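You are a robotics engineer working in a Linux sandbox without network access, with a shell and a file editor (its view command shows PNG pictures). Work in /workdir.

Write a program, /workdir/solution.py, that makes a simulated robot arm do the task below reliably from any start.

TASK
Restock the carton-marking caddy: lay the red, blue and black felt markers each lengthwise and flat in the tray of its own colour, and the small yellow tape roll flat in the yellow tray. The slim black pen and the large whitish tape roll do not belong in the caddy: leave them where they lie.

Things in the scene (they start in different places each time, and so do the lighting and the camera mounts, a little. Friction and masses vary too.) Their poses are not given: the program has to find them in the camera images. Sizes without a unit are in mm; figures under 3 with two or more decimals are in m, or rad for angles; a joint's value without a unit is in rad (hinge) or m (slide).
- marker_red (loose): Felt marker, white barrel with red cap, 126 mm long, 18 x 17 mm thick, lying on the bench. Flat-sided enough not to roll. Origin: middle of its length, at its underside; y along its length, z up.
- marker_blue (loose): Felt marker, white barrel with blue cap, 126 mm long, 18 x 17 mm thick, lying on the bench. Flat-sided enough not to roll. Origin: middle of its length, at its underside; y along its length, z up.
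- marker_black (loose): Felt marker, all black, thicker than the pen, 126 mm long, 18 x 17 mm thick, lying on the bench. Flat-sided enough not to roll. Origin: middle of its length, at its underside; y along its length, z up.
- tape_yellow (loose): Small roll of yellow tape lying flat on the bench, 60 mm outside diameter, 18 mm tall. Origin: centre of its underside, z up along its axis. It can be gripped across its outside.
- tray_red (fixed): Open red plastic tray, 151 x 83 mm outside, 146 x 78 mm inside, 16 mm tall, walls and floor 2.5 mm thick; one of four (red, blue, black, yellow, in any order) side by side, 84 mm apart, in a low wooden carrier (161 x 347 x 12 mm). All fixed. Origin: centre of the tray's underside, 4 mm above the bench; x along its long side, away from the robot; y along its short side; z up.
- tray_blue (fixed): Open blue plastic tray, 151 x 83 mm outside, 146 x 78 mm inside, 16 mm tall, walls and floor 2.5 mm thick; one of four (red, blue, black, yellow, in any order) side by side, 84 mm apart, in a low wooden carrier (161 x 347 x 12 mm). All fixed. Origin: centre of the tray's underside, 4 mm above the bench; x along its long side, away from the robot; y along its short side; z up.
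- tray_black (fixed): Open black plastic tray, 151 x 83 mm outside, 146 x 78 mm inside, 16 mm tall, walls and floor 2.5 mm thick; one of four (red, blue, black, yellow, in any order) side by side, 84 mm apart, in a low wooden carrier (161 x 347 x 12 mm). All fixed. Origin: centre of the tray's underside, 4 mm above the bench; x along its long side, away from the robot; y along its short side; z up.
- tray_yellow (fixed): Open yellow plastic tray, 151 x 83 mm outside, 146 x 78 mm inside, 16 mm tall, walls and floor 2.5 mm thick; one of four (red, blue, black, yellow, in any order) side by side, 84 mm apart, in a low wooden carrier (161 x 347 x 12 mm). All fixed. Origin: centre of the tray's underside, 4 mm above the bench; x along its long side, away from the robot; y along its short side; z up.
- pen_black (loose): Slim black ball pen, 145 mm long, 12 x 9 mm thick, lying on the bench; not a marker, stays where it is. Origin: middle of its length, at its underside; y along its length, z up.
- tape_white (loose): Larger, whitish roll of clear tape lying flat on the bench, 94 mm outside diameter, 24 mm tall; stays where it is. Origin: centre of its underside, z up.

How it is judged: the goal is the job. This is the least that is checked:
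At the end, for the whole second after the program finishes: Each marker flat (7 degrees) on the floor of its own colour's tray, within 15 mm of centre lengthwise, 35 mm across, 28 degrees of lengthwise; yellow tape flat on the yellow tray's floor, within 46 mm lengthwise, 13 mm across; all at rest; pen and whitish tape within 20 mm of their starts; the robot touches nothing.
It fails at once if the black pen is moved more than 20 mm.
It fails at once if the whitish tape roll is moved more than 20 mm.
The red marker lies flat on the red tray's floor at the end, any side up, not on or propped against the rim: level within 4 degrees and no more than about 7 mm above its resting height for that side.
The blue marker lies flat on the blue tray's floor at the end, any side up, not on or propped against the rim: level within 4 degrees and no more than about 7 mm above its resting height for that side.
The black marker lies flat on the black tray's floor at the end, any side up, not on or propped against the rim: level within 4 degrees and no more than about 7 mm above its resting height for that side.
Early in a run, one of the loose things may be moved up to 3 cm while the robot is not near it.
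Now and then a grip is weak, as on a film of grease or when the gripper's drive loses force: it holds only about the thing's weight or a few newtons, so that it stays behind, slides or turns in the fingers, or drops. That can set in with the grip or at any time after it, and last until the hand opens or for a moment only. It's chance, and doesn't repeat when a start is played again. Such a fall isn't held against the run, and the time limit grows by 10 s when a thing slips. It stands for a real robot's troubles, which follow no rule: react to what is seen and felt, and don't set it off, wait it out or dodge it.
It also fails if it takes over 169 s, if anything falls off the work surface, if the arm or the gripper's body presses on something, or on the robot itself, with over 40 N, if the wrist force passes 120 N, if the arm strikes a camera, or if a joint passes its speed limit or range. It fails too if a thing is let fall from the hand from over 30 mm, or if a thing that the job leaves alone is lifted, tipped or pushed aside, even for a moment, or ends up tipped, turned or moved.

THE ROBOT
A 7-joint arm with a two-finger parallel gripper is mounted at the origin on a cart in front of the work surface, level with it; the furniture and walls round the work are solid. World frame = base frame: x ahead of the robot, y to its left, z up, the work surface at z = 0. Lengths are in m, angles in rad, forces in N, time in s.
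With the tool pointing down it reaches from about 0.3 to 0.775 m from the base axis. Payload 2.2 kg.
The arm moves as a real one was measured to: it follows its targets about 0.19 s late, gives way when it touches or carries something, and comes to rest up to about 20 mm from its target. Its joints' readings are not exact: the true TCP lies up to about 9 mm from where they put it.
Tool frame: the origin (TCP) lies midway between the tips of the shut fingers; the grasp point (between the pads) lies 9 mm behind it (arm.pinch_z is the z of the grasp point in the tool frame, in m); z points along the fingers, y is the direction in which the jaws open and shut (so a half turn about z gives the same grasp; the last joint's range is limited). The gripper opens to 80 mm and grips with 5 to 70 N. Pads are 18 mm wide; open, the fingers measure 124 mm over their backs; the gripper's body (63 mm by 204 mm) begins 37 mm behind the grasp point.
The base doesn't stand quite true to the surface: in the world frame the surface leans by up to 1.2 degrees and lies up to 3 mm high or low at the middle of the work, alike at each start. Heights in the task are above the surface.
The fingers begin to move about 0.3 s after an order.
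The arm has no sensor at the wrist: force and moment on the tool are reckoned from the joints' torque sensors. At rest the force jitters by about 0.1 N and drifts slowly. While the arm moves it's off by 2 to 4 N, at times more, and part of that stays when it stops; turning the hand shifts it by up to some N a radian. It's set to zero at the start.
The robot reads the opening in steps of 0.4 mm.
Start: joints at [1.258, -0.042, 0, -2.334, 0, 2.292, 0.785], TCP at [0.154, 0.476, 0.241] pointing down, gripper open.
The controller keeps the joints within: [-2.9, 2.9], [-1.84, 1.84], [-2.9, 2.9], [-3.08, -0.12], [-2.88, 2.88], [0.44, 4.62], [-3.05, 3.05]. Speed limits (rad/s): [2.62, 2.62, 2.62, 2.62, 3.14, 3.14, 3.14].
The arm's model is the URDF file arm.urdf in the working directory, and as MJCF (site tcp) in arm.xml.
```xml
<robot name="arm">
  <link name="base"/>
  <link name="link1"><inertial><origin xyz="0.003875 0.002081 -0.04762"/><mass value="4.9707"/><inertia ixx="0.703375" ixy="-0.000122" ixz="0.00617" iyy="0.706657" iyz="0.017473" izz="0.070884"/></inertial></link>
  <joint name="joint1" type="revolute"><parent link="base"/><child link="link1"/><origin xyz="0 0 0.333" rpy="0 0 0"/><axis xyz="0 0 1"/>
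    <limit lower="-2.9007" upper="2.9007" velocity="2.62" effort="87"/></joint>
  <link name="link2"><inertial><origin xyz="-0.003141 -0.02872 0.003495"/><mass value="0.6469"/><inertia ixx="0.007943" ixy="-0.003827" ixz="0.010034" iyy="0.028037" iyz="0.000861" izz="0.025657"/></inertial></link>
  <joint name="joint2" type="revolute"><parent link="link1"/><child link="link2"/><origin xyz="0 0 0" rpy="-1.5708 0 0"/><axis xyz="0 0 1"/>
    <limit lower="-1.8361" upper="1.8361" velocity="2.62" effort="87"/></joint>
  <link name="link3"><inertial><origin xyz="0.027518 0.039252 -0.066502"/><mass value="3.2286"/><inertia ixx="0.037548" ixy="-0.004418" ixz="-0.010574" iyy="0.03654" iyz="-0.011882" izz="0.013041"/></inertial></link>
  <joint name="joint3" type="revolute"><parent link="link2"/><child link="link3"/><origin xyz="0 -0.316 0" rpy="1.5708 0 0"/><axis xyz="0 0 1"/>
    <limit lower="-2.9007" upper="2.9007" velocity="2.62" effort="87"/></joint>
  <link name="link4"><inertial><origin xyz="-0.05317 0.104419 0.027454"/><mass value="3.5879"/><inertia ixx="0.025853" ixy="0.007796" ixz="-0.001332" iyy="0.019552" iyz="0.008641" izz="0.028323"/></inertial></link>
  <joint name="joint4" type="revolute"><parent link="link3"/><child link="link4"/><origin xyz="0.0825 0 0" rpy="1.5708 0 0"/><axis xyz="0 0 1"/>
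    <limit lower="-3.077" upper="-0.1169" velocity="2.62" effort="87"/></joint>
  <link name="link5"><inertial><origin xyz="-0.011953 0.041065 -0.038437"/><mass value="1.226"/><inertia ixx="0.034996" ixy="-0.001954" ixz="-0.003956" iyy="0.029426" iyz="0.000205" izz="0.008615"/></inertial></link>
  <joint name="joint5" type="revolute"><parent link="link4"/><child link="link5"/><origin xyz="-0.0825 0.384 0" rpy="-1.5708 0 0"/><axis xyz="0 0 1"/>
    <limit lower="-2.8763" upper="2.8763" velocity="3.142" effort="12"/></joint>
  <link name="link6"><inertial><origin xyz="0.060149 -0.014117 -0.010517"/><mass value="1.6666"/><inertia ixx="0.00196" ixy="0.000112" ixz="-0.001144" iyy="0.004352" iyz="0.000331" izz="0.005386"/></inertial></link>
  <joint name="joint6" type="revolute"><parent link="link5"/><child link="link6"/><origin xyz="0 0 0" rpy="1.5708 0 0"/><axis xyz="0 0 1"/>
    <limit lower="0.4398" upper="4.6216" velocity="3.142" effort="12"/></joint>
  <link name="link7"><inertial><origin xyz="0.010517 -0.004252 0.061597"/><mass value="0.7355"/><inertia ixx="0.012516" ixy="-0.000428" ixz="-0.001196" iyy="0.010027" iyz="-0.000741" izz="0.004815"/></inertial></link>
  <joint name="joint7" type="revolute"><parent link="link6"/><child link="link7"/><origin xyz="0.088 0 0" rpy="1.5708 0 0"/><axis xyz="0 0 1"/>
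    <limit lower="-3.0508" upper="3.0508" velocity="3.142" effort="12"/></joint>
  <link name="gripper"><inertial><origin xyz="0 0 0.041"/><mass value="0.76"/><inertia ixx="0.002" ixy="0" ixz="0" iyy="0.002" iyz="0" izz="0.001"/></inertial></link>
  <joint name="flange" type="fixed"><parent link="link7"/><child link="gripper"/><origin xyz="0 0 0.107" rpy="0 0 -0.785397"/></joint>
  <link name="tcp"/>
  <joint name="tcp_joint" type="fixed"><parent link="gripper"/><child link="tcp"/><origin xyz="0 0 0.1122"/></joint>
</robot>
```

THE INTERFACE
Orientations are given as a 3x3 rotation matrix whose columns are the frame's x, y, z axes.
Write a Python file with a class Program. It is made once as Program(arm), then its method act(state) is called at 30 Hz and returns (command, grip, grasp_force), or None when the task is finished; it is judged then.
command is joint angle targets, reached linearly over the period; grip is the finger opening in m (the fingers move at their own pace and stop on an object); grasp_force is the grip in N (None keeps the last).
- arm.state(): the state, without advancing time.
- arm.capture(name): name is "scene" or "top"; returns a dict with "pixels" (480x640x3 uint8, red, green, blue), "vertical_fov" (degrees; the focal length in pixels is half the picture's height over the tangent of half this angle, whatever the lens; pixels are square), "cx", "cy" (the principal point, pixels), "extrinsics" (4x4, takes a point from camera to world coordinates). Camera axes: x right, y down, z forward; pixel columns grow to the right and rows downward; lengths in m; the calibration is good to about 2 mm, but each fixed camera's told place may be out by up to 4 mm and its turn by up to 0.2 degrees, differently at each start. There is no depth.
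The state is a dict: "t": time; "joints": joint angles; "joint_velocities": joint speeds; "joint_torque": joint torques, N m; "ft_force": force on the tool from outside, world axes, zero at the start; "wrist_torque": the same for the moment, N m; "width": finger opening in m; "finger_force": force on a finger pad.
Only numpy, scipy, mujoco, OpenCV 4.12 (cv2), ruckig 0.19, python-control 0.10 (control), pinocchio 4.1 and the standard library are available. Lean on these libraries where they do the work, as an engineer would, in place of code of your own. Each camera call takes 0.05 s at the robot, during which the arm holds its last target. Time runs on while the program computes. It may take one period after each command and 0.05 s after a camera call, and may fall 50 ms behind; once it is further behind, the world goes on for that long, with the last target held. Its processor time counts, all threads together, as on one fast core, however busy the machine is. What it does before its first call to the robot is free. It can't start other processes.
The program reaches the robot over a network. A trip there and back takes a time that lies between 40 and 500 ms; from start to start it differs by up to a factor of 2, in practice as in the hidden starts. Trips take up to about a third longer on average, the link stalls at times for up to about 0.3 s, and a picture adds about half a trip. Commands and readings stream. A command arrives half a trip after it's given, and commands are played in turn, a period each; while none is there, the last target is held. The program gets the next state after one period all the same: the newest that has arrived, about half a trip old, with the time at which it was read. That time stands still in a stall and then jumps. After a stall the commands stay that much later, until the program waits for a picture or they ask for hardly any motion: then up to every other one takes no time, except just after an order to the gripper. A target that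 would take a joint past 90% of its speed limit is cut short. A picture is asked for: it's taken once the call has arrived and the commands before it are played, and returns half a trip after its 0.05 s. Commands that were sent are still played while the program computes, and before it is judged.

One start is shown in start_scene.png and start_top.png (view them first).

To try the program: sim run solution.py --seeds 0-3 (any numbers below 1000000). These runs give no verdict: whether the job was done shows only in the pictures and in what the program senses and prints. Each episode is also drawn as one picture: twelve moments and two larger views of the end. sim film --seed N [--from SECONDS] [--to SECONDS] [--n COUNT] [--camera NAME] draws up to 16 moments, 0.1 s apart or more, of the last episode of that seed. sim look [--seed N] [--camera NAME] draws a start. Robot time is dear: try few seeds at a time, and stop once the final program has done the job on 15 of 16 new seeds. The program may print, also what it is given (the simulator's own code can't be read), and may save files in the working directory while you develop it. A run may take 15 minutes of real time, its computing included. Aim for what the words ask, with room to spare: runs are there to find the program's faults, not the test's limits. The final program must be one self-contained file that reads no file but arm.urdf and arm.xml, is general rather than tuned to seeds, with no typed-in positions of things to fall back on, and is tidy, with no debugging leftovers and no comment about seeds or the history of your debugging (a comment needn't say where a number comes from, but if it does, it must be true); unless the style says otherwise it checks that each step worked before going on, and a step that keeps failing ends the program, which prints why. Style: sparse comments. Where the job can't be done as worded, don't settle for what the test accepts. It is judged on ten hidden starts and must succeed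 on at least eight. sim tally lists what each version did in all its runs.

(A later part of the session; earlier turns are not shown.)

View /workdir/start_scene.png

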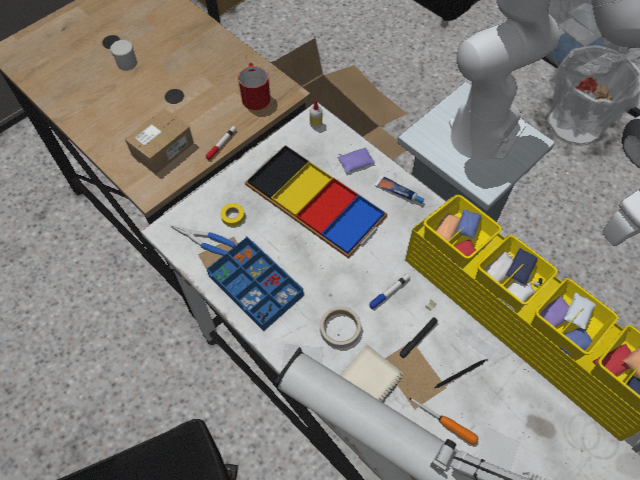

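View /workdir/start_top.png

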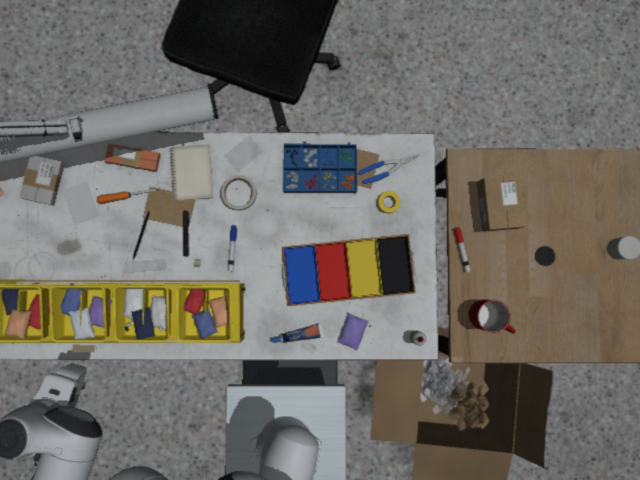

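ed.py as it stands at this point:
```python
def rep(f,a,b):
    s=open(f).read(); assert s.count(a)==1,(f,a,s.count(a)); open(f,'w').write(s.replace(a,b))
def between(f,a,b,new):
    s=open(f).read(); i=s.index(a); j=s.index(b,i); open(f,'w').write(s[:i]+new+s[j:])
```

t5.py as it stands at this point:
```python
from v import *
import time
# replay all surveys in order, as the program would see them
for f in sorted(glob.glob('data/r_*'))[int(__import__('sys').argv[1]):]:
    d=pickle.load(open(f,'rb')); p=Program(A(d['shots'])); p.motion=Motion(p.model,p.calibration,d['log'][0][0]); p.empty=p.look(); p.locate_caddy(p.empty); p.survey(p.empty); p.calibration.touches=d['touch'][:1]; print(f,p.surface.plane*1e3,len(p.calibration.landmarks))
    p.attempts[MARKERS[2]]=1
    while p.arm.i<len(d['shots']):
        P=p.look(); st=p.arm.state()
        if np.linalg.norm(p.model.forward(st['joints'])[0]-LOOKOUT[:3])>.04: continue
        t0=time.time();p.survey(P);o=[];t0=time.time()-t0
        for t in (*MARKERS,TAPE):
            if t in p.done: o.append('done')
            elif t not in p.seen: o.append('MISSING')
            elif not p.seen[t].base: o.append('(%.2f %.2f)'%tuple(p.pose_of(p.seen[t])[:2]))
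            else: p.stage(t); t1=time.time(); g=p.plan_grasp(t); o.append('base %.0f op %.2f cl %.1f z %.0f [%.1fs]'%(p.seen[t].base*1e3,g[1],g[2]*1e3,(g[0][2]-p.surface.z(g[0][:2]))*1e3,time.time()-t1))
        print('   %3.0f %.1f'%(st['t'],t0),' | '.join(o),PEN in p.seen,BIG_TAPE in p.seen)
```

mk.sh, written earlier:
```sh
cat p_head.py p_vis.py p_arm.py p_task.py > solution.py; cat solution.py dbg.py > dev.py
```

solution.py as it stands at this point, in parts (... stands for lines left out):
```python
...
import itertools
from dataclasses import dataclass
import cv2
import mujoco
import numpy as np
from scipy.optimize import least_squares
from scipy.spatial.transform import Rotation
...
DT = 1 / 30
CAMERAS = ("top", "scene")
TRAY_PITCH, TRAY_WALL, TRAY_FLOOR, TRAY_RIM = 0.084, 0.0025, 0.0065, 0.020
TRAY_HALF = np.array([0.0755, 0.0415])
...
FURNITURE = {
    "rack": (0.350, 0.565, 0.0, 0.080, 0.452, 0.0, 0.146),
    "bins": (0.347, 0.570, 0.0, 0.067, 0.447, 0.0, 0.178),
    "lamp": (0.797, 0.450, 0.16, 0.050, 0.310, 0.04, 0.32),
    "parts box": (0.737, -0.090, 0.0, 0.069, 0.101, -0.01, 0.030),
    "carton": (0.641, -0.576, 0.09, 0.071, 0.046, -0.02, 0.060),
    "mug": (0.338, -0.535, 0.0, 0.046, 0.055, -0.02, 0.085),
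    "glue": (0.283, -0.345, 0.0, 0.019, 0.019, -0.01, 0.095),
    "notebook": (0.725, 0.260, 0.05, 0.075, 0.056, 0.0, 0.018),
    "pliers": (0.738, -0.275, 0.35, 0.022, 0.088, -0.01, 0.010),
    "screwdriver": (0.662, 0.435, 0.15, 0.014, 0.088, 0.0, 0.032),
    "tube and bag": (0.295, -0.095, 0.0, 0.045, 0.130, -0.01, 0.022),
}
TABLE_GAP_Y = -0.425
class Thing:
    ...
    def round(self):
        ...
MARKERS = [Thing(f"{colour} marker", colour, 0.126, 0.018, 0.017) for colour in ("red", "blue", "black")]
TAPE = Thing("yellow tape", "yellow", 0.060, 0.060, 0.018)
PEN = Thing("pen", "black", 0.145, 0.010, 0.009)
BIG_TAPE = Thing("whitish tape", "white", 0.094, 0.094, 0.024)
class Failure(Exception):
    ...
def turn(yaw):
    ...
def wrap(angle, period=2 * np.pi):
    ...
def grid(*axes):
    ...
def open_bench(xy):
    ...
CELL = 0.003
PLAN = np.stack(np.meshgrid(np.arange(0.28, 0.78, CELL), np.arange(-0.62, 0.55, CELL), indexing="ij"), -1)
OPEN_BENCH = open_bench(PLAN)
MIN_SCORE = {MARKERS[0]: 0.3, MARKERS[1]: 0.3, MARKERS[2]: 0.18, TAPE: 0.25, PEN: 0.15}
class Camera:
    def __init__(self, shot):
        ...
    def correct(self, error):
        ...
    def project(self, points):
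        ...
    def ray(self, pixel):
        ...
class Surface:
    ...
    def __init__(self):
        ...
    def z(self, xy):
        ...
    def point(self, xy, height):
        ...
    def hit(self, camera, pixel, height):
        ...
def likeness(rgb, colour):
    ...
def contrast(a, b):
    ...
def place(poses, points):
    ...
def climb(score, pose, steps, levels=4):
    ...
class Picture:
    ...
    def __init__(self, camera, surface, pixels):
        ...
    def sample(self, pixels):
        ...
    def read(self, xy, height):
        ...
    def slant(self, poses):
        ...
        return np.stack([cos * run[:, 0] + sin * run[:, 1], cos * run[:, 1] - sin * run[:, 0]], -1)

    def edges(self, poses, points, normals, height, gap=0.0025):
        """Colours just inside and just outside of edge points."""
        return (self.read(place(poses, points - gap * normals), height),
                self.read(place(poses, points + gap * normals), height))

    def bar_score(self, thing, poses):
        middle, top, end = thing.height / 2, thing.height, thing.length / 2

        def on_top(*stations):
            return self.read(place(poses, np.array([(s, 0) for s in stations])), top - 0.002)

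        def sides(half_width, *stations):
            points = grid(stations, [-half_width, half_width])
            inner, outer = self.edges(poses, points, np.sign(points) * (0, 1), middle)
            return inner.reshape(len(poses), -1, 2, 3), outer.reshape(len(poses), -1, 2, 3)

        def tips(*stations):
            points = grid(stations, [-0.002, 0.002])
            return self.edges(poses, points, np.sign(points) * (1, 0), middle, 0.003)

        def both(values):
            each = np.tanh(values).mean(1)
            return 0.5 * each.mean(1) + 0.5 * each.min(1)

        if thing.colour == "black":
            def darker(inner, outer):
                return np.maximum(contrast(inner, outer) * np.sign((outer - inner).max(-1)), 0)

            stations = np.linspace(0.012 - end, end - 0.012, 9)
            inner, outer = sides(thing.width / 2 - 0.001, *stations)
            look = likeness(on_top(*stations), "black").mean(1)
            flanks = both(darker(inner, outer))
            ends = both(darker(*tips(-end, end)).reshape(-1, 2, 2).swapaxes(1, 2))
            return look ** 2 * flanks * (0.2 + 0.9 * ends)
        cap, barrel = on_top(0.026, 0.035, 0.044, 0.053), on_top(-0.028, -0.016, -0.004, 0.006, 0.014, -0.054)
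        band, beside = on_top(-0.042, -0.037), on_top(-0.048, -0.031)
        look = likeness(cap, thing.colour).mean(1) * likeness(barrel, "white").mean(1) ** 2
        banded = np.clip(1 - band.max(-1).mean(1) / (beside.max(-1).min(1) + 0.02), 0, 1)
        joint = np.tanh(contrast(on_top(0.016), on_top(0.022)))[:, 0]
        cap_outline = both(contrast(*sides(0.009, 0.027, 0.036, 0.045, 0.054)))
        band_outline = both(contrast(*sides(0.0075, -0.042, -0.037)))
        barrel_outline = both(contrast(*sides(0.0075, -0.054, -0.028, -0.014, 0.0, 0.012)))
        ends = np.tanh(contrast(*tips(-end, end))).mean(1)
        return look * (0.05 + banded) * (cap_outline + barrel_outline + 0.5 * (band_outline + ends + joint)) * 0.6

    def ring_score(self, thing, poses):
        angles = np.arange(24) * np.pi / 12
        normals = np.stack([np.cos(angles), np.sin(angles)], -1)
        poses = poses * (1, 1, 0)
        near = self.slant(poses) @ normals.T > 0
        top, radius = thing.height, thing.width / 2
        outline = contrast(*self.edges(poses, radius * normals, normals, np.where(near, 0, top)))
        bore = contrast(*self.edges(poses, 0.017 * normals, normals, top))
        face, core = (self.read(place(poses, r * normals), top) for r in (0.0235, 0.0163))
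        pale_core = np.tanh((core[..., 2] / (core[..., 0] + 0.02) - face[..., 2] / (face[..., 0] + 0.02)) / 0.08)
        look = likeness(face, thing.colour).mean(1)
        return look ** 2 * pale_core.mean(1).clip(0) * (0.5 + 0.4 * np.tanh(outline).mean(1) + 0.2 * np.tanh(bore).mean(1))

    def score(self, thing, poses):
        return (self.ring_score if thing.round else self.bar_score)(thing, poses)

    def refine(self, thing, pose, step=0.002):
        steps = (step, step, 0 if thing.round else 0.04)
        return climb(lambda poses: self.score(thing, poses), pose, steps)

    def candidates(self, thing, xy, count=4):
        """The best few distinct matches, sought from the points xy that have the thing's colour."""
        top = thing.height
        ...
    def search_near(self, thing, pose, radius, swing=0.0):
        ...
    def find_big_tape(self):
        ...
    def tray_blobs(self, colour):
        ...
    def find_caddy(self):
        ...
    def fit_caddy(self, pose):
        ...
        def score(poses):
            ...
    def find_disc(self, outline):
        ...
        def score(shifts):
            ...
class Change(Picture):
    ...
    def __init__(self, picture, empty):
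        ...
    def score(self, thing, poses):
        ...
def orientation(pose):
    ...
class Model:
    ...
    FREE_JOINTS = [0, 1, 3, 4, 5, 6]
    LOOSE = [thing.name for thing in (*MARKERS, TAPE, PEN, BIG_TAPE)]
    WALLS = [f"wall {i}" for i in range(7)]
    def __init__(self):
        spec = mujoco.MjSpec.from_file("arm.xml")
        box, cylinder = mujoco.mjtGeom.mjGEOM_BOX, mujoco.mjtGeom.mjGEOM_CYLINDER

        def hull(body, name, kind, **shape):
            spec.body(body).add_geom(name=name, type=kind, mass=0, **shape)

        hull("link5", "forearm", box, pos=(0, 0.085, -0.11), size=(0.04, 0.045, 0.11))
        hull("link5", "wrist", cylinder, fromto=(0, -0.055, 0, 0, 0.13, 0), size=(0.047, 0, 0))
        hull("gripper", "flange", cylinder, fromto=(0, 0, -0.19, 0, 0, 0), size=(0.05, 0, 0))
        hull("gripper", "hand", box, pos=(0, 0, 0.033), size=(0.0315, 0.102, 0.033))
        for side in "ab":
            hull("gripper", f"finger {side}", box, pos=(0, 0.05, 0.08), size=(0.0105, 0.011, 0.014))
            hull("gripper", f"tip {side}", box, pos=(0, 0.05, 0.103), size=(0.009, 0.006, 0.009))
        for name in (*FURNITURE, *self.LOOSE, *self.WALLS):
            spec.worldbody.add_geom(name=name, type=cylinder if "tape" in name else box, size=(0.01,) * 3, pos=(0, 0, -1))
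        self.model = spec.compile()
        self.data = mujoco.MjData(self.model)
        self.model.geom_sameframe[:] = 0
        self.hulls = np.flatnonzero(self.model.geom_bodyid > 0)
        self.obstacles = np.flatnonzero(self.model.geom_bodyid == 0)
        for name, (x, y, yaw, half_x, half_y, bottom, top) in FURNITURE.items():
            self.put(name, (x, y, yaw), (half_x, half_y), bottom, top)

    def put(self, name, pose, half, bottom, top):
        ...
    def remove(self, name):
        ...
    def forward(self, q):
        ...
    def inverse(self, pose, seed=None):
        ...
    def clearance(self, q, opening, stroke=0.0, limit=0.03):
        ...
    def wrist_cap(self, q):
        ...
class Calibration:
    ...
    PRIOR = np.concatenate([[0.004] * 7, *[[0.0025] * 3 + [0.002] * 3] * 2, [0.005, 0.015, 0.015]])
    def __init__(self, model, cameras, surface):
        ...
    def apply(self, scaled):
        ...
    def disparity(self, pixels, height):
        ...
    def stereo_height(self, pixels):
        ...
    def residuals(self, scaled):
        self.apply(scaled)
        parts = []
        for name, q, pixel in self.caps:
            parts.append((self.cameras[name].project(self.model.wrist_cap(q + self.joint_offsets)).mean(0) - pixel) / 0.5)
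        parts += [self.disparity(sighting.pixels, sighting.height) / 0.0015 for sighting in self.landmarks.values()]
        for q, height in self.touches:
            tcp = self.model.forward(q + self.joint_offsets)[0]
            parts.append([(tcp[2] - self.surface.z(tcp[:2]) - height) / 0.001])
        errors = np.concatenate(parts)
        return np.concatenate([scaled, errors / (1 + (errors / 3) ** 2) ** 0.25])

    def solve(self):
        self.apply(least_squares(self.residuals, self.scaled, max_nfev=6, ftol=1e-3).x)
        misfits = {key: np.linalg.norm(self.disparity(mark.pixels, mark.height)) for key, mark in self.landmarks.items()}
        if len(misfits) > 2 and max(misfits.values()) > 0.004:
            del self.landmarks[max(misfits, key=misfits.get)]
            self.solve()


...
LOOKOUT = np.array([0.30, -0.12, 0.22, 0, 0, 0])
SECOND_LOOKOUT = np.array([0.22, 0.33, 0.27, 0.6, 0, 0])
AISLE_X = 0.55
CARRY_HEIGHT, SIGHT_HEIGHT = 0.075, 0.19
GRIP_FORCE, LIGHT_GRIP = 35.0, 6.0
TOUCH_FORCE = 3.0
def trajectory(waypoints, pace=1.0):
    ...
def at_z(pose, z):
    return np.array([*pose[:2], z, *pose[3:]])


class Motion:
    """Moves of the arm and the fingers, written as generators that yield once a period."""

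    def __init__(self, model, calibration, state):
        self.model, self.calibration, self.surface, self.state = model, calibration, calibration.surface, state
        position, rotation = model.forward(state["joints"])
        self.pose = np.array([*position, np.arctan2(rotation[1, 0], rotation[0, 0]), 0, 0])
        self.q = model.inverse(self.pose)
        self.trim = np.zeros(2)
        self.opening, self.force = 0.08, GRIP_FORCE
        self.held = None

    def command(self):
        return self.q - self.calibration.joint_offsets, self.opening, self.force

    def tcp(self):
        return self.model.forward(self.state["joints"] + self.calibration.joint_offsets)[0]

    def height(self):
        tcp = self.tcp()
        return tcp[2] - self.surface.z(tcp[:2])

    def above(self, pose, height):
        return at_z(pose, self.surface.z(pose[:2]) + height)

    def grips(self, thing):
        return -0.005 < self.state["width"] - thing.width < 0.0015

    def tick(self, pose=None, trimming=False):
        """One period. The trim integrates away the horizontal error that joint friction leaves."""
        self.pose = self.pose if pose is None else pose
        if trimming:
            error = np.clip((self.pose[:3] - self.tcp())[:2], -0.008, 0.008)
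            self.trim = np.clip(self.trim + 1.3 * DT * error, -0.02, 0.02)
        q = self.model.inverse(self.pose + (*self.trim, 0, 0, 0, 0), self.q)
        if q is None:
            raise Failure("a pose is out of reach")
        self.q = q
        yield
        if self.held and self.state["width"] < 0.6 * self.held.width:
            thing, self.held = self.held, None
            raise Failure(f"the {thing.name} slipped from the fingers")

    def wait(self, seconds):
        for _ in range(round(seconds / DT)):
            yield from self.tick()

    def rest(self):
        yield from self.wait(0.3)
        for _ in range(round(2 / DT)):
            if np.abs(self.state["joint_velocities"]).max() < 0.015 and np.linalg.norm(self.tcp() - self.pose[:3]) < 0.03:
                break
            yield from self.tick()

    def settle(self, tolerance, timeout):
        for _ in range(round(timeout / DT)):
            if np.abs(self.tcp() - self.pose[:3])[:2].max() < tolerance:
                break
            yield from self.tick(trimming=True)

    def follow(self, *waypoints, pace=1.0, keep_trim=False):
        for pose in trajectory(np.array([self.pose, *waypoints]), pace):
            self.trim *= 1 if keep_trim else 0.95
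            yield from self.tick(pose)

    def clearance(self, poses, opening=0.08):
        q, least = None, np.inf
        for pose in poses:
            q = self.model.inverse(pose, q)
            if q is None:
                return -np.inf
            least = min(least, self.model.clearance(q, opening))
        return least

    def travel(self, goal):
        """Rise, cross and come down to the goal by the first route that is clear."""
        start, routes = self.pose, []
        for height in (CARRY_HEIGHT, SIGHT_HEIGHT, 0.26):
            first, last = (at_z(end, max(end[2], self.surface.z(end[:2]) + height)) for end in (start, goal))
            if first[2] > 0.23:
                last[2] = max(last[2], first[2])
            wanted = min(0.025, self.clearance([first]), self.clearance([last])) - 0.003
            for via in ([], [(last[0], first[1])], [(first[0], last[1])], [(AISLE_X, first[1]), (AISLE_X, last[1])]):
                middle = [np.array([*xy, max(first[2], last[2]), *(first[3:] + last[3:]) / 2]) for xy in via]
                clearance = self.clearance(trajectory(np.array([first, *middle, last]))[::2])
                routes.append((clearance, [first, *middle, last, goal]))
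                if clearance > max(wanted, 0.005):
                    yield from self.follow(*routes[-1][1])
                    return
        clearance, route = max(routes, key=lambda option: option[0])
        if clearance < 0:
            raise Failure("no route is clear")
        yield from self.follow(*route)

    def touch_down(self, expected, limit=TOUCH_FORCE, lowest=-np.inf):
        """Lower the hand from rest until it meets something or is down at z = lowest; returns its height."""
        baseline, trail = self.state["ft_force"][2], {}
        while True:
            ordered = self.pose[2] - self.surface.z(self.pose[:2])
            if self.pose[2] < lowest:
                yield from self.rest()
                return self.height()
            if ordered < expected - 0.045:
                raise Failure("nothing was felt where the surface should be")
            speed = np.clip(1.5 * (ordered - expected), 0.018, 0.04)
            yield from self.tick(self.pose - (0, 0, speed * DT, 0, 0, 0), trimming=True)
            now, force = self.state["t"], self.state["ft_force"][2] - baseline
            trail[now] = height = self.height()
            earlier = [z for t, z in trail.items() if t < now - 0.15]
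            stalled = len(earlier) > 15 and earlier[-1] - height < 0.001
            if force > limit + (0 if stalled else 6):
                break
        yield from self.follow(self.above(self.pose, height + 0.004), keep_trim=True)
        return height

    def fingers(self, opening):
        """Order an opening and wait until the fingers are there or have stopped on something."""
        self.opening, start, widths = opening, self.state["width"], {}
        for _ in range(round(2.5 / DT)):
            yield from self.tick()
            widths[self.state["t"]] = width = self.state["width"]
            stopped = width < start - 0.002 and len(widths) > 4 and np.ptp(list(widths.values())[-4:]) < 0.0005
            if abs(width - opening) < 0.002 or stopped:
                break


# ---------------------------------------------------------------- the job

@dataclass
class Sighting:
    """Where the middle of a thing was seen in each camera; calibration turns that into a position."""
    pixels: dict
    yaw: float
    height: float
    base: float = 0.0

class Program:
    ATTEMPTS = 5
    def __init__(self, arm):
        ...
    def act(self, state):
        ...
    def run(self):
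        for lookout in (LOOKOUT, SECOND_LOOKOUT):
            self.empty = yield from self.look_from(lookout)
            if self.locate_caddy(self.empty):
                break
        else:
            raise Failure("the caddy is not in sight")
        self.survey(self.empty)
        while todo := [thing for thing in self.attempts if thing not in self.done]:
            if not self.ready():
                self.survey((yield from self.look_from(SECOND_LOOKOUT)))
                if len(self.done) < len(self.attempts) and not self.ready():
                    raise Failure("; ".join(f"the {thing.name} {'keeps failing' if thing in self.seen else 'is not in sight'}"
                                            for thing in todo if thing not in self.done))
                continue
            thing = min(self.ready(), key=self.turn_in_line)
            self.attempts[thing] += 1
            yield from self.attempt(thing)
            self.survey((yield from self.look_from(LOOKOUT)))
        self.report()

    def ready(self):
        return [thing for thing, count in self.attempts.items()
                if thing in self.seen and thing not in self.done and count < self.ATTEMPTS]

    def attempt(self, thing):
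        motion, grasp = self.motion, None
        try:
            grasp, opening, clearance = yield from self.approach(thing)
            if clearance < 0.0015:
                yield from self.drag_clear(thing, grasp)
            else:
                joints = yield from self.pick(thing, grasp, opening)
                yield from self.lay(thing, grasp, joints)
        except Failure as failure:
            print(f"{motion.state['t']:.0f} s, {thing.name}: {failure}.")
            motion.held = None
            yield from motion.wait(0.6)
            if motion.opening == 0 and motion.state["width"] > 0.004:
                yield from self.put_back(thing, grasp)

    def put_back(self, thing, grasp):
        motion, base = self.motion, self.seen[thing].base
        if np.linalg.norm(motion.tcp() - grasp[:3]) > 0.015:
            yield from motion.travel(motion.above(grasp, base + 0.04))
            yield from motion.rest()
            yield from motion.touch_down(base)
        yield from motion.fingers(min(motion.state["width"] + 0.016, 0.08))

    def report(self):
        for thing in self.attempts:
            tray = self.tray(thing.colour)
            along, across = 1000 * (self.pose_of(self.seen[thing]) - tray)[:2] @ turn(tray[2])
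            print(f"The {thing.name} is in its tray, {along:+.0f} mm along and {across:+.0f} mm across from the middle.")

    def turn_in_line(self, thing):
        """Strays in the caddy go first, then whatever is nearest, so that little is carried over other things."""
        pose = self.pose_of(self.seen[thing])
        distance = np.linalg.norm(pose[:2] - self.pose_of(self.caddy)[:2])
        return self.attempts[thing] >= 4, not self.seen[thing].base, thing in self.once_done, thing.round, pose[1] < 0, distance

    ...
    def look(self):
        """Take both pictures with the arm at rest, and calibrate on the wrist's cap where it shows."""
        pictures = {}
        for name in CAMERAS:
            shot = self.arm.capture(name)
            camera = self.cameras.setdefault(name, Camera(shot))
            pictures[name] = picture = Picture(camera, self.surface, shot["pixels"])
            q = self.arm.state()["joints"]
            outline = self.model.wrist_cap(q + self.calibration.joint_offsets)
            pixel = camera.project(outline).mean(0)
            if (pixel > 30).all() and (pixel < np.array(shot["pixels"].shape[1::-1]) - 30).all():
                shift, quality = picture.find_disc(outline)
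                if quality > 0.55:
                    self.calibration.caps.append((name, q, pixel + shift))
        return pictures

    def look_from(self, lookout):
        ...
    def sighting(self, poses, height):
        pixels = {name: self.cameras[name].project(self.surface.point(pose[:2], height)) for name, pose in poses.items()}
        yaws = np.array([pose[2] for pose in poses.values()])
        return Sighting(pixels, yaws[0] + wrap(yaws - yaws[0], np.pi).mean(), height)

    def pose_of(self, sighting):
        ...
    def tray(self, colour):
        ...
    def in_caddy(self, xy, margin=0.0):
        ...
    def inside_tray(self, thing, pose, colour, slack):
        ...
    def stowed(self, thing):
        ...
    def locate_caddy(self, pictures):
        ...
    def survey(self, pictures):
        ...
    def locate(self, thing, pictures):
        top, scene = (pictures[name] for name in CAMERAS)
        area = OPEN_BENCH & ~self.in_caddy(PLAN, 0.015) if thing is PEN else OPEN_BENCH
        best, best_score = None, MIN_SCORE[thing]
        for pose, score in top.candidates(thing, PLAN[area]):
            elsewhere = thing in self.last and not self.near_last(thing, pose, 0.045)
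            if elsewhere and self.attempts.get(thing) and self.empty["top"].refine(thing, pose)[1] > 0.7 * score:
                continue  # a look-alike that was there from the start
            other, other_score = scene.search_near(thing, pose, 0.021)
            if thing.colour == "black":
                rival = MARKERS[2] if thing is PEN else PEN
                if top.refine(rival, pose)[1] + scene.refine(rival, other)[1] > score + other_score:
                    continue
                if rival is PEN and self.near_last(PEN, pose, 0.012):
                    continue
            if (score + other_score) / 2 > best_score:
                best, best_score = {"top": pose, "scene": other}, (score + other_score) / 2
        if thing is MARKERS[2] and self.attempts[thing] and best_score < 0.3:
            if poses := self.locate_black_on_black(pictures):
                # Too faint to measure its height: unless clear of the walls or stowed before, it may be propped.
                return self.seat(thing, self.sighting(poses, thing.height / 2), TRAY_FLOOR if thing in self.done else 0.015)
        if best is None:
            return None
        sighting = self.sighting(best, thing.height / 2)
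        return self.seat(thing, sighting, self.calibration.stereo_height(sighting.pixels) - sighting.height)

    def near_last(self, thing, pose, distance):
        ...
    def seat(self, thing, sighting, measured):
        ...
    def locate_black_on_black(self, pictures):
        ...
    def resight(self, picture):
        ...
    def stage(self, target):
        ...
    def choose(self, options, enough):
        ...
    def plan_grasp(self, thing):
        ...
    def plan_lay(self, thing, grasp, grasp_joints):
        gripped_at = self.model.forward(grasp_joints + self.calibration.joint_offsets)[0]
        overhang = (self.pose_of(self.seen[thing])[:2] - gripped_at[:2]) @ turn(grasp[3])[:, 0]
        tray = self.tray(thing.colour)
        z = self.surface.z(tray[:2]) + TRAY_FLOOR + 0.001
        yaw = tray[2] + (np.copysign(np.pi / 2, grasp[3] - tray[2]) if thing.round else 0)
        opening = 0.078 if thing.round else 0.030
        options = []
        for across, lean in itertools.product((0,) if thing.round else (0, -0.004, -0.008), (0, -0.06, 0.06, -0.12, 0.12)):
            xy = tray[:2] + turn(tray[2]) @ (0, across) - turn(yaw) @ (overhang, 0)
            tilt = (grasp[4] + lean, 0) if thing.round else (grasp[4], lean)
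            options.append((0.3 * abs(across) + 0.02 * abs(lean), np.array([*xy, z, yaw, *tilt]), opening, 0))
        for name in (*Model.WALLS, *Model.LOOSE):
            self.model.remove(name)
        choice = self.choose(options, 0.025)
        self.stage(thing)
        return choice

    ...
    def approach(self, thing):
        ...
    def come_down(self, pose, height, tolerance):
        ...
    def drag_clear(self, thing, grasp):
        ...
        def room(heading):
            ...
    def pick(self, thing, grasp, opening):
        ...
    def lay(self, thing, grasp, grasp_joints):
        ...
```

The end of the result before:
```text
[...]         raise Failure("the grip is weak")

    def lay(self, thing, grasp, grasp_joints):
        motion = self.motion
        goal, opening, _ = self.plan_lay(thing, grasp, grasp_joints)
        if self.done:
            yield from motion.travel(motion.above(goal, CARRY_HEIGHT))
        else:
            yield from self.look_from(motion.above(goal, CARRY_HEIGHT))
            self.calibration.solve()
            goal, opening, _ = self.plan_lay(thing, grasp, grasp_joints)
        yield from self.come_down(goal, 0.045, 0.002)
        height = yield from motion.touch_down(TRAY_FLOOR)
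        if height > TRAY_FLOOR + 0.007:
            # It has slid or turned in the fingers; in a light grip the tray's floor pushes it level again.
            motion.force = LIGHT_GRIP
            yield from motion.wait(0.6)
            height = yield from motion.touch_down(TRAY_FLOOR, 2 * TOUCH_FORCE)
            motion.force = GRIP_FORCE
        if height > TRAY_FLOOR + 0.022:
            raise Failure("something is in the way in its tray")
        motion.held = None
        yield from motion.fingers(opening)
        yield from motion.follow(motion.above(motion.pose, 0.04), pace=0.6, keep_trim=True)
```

```bash
cd /workdir; python3 - <<'E'
from ed import *
T='p_task.py';A='p_arm.py';V='p_vis.py'
rep(A,'''            spec.worldbody.add_geom(name=name, type=cylinder if "tape" in name else box, size=(0.01,) * 3, pos=(0, 0, -1))''','''            hull("world", name, cylinder if "tape" in name else box, size=(0.01,) * 3, pos=(0, 0, -1))''')
rep(A,'''            parts.append((self.cameras[name].project(self.model.wrist_cap(q + self.joint_offsets)).mean(0) - pixel) / 0.5)''','''            outline = self.cameras[name].project(self.model.wrist_cap(q + self.joint_offsets))
            parts.append((outline.mean(0) - pixel) / 0.5)''')
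rep(A,'''        misfits = {key: np.linalg.norm(self.disparity(mark.pixels, mark.height)) for key, mark in self.landmarks.items()}''','''        # A thing that moved between the two cameras' pictures makes a false landmark.
        misfits = {key: np.linalg.norm(self.disparity(mark.pixels, mark.height))
                   for key, mark in self.landmarks.items()}''')
rep(V,'''        return look ** 2 * pale_core.mean(1).clip(0) * (0.5 + 0.4 * np.tanh(outline).mean(1) + 0.2 * np.tanh(bore).mean(1))''','''        rims = 0.4 * np.tanh(outline).mean(1) + 0.2 * np.tanh(bore).mean(1)
        return look ** 2 * pale_core.mean(1).clip(0) * (0.5 + rims)''')
rep(V,'''    def refine(self, thing, pose, step=0.002):
        steps = (step, step, 0''','''    def refine(self, thing, pose):
        steps = (0.002, 0.002, 0''')
rep(V,'''        poses = poses * (1, 1, 0)
''','')
rep(V,'''    def bar_score(self, thing, poses):
''','''    def bar_score(self, thing, poses):
        """Match of a marker or the pen. Stations run along it from the middle, with a marker's cap at the plus end."""
''')
rep(V,'''    def ring_score(self, thing, poses):
''','''    def ring_score(self, thing, poses):
        """Match of the yellow tape; its pale core shows even in the yellow tray."""
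''')
rep(T,'''            if np.abs(self.state["joint_velocities"]).max() < 0.015 and np.linalg.norm(self.tcp() - self.pose[:3]) < 0.03:''','''            still = np.abs(self.state["joint_velocities"]).max() < 0.015
            if still and np.linalg.norm(self.tcp() - self.pose[:3]) < 0.03:''')
rep(T,'''        while todo := [thing for thing in self.attempts if thing not in self.done]:
''','''        at_start = dict(self.seen)
        while self.todo():
''')
between(T,'                if len(self.done) < len','                continue','''                if self.todo() and not self.ready():
                    raise Failure("; ".join(
                        f"the {thing.name} {'keeps failing' if thing in self.seen else 'is not in sight'}"
                        for thing in self.todo()))
''')
between(T,'        self.report()','    def attempt(','''        self.report(at_start)

    def todo(self):
        return [thing for thing in self.attempts if thing not in self.done]

    def ready(self):
        return [thing for thing in self.todo() if thing in self.seen and self.attempts[thing] < self.ATTEMPTS]

''')
rep(T,'def report(self):','def report(self, at_start):')
rep(T,'''            print(f"The {thing.name} is in its tray, {along:+.0f} mm along and {across:+.0f} mm across from the middle.")
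''','''            print(f"The {thing.name} is in its tray, off centre by {along:+.0f} mm along, {across:+.0f} mm across.")
        for thing in (PEN, BIG_TAPE):
            if thing in at_start and thing in self.seen:
                shift = np.linalg.norm((self.pose_of(self.seen[thing]) - self.pose_of(at_start[thing]))[:2])
                print(f"The {thing.name} lies {1000 * shift:.0f} mm from where it was first seen.")
''')
rep(T,'''        return self.attempts[thing] >= 4, not self.seen[thing].base, thing in self.once_done, thing.round, pose[1] < 0, distance''','''        stubborn, on_bench = self.attempts[thing] >= self.ATTEMPTS - 1, not self.seen[thing].base
        return stubborn, on_bench, thing in self.once_done, thing.round, pose[1] < 0, distance''')
rep(T,'''        pixels = {name: self.cameras[name].project(self.surface.point(pose[:2], height)) for name, pose in poses.items()}''','''        pixels = {name: self.cameras[name].project(self.surface.point(pose[:2], height))
                  for name, pose in poses.items()}''')
rep(T,'''                return self.seat(thing, self.sighting(poses, thing.height / 2), TRAY_FLOOR if thing in self.done else 0.015)''','''                underside = TRAY_FLOOR if thing in self.done else 0.015
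                return self.seat(thing, self.sighting(poses, thing.height / 2), underside)''')
rep(T,'''        for across, lean in itertools.product((0,) if thing.round else (0, -0.004, -0.008), (0, -0.06, 0.06, -0.12, 0.12)):''','''        shifts = (0,) if thing.round else (0, -0.004, -0.008)
        for across, lean in itertools.product(shifts, (0, -0.06, 0.06, -0.12, 0.12)):''')
rep(T,'and calibrate on the wrist\'s cap where it shows.','and note the wrist\'s cap for the calibration where it shows.')
rep(T,'''"""Where the middle of a thing was seen in each camera; calibration turns that into a position."""''','''"""Pixels of a thing's middle in each camera. The middle is height above its underside, which is at base."""''')
E
sh mk.sh; awk 'length>120{print FILENAME":"FNR": "length}' solution.py; python3 -m pyflakes solution.py; python3 t5.py 12 | head -12; sim run solution.py --seeds 100-107 > f1.txt; cat f1.txt
```

```text
data/r_216258805.pkl [ 0.338 -0.412 19.5  ] 4
    26 1.0 (0.56 0.40) | (0.49 -0.47) | done | (0.64 -0.28) True True
    40 0.9 (0.56 0.40) | (0.49 -0.47) | done | (0.64 -0.28) True True
    60 0.9 done | (0.49 -0.47) | done | (0.64 -0.28) True True
    80 1.0 done | done | done | (0.64 -0.28) True True
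   100 0.9 done | done | done | done True True
data/r_216259075.pkl [-1.01   1.586 19.807] 5
    27 1.0 (0.56 0.36) | base 13 op 0.03 cl 8.9 z 11 [0.1s] | (0.52 -0.49) | (0.65 -0.27) True True
    45 1.0 (0.56 0.36) | done | (0.52 -0.49) | (0.64 -0.27) True True
    66 0.9 done | done | (0.52 -0.49) | (0.64 -0.27) True True
    86 1.0 done | done | done | (0.65 -0.27) True True
   107 0.9 done | done | done | base 18 op 0.08 cl 8.6 z 16 [0.0s] True True
seed 100: ran (93.11 s, 3.93 s of it while the program computed)
  peaks (forces smoothed over 0.04 s; joint_speed as a share of its limit): {'wrist_N': 11.8, 'joint_speed': 0.68}
  printed:
    The red marker is in its tray, off centre by +2 mm along, -0 mm across.
    The blue marker is in its tray, off centre by +3 mm along, +0 mm across.
    The black marker is in its tray, off centre by -0 mm along, +1 mm across.
    The yellow tape is in its tray, off centre by -0 mm along, +0 mm across.
    The pen lies 1 mm from where it was first seen.
    The whitish tape lies 2 mm from where it was first seen.
seed 101: ran (105.89 s, 5.86 s of it while the program computed)
  peaks (forces smoothed over 0.04 s; joint_speed as a share of its limit): {'wrist_N': 12.43, 'joint_speed': 0.67}
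  printed:
    37 s, red marker: the red marker slipped from the fingers.
    The red marker is in its tray, off centre by +2 mm along, -1 mm across.
    The blue marker is in its tray, off centre by +2 mm along, -0 mm across.
    The black marker is in its tray, off centre by +3 mm along, +3 mm across.
    The yellow tape is in its tray, off centre by -1 mm along, +1 mm across.
    The pen lies 2 mm from where it was first seen.
    The whitish tape lies 1 mm from where it was first seen.
seed 102: ran (94.97 s, 3.95 s of it while the program computed)
  peaks (forces smoothed over 0.04 s; joint_speed as a share of its limit): {'wrist_N': 11.62, 'joint_speed': 0.66}
  printed:
    The red marker is in its tray, off centre by +2 mm along, +1 mm across.
    The blue marker is in its tray, off centre by +3 mm along, +0 mm across.
    The black marker is in its tray, off centre by +0 mm along, -0 mm across.
    The yellow tape is in its tray, off centre by +0 mm along, +2 mm across.
    The pen lies 0 mm from where it was first seen.
    The whitish tape lies 0 mm from where it was first seen.
seed 103: ran (90.73 s, 4.17 s of it while the program computed)
  peaks (forces smoothed over 0.04 s; joint_speed as a share of its limit): {'wrist_N': 9.01, 'joint_speed': 0.61}
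  printed:
    The red marker is in its tray, off centre by +3 mm along, -0 mm across.
    The blue marker is in its tray, off centre by +3 mm along, +1 mm across.
    The black marker is in its tray, off centre by +1 mm along, +2 mm across.
    The yellow tape is in its tray, off centre by +0 mm along, +2 mm across.
    The pen lies 0 mm from where it was first seen.
    The whitish tape lies 1 mm from where it was first seen.
seed 104: ran (90.52 s, 4.62 s of it while the program computed)
  peaks (forces smoothed over 0.04 s; joint_speed as a share of its limit): {'wrist_N': 9.75, 'joint_speed': 0.61}
  printed:
    The red marker is in its tray, off centre by +2 mm along, -1 mm across.
    The blue marker is in its tray, off centre by +2 mm along, +1 mm across.
    The black marker is in its tray, off centre by +5 mm along, +2 mm across.
    The yellow tape is in its tray, off centre by -1 mm along, +0 mm across.
    The pen lies 0 mm from where it was first seen.
    The whitish tape lies 2 mm from where it was first seen.
seed 105: ran (95.72 s, 4.18 s of it while the program computed)
  peaks (forces smoothed over 0.04 s; joint_speed as a share of its limit): {'wrist_N': 11.96, 'joint_speed': 0.67}
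  printed:
    The red marker is in its tray, off centre by +2 mm along, +1 mm across.
    The blue marker is in its tray, off centre by +6 mm along, -1 mm across.
    The black marker is in its tray, off centre by +1 mm along, +4 mm across.
    The yellow tape is in its tray, off centre by -2 mm along, +1 mm across.
    The pen lies 1 mm from where it was first seen.
    The whitish tape lies 1 mm from where it was first seen.
seed 106: ran (92.13 s, 4.05 s of it while the program computed)
  peaks (forces smoothed over 0.04 s; joint_speed as a share of its limit): {'wrist_N': 15.38, 'joint_speed': 0.61}
  printed:
    The red marker is in its tray, off centre by +3 mm along, +0 mm across.
    The blue marker is in its tray, off centre by +2 mm along, -0 mm across.
    The black marker is in its tray, off centre by +4 mm along, -6 mm across.
    The yellow tape is in its tray, off centre by -0 mm along, +1 mm across.
    The pen lies 0 mm from where it was first seen.
    The whitish tape lies 3 mm from where it was first seen.
seed 107: ran (89.25 s, 4.78 s of it while the program computed)
  peaks (forces smoothed over 0.04 s; joint_speed as a share of its limit): {'wrist_N': 10.64, 'joint_speed': 0.67}
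  printed:
    The red marker is in its tray, off centre by +2 mm along, +0 mm across.
    The blue marker is in its tray, off centre by +2 mm along, -1 mm across.
    The black marker is in its tray, off centre by -1 mm along, +0 mm across.
    The yellow tape is in its tray, off centre by +0 mm along, +1 mm across.
    The pen lies 0 mm from where it was first seen.
    The whitish tape lies 1 mm from where it was first seen.
seed 100 drawn, picture: /workdir/pics/film_43_100.png
seed 101 drawn, picture: /workdir/pics/film_43_101.png
seed 102 drawn, picture: /workdir/pics/film_43_102.png
seed 103 drawn, picture: /workdir/pics/film_43_103.png
seed 104 drawn, picture: /workdir/pics/film_43_104.png
seed 105 drawn, picture: /workdir/pics/film_43_105.png
seed 106 drawn, picture: /workdir/pics/film_43_106.png
seed 107 drawn, picture: /workdir/pics/film_43_107.png
8 run
```

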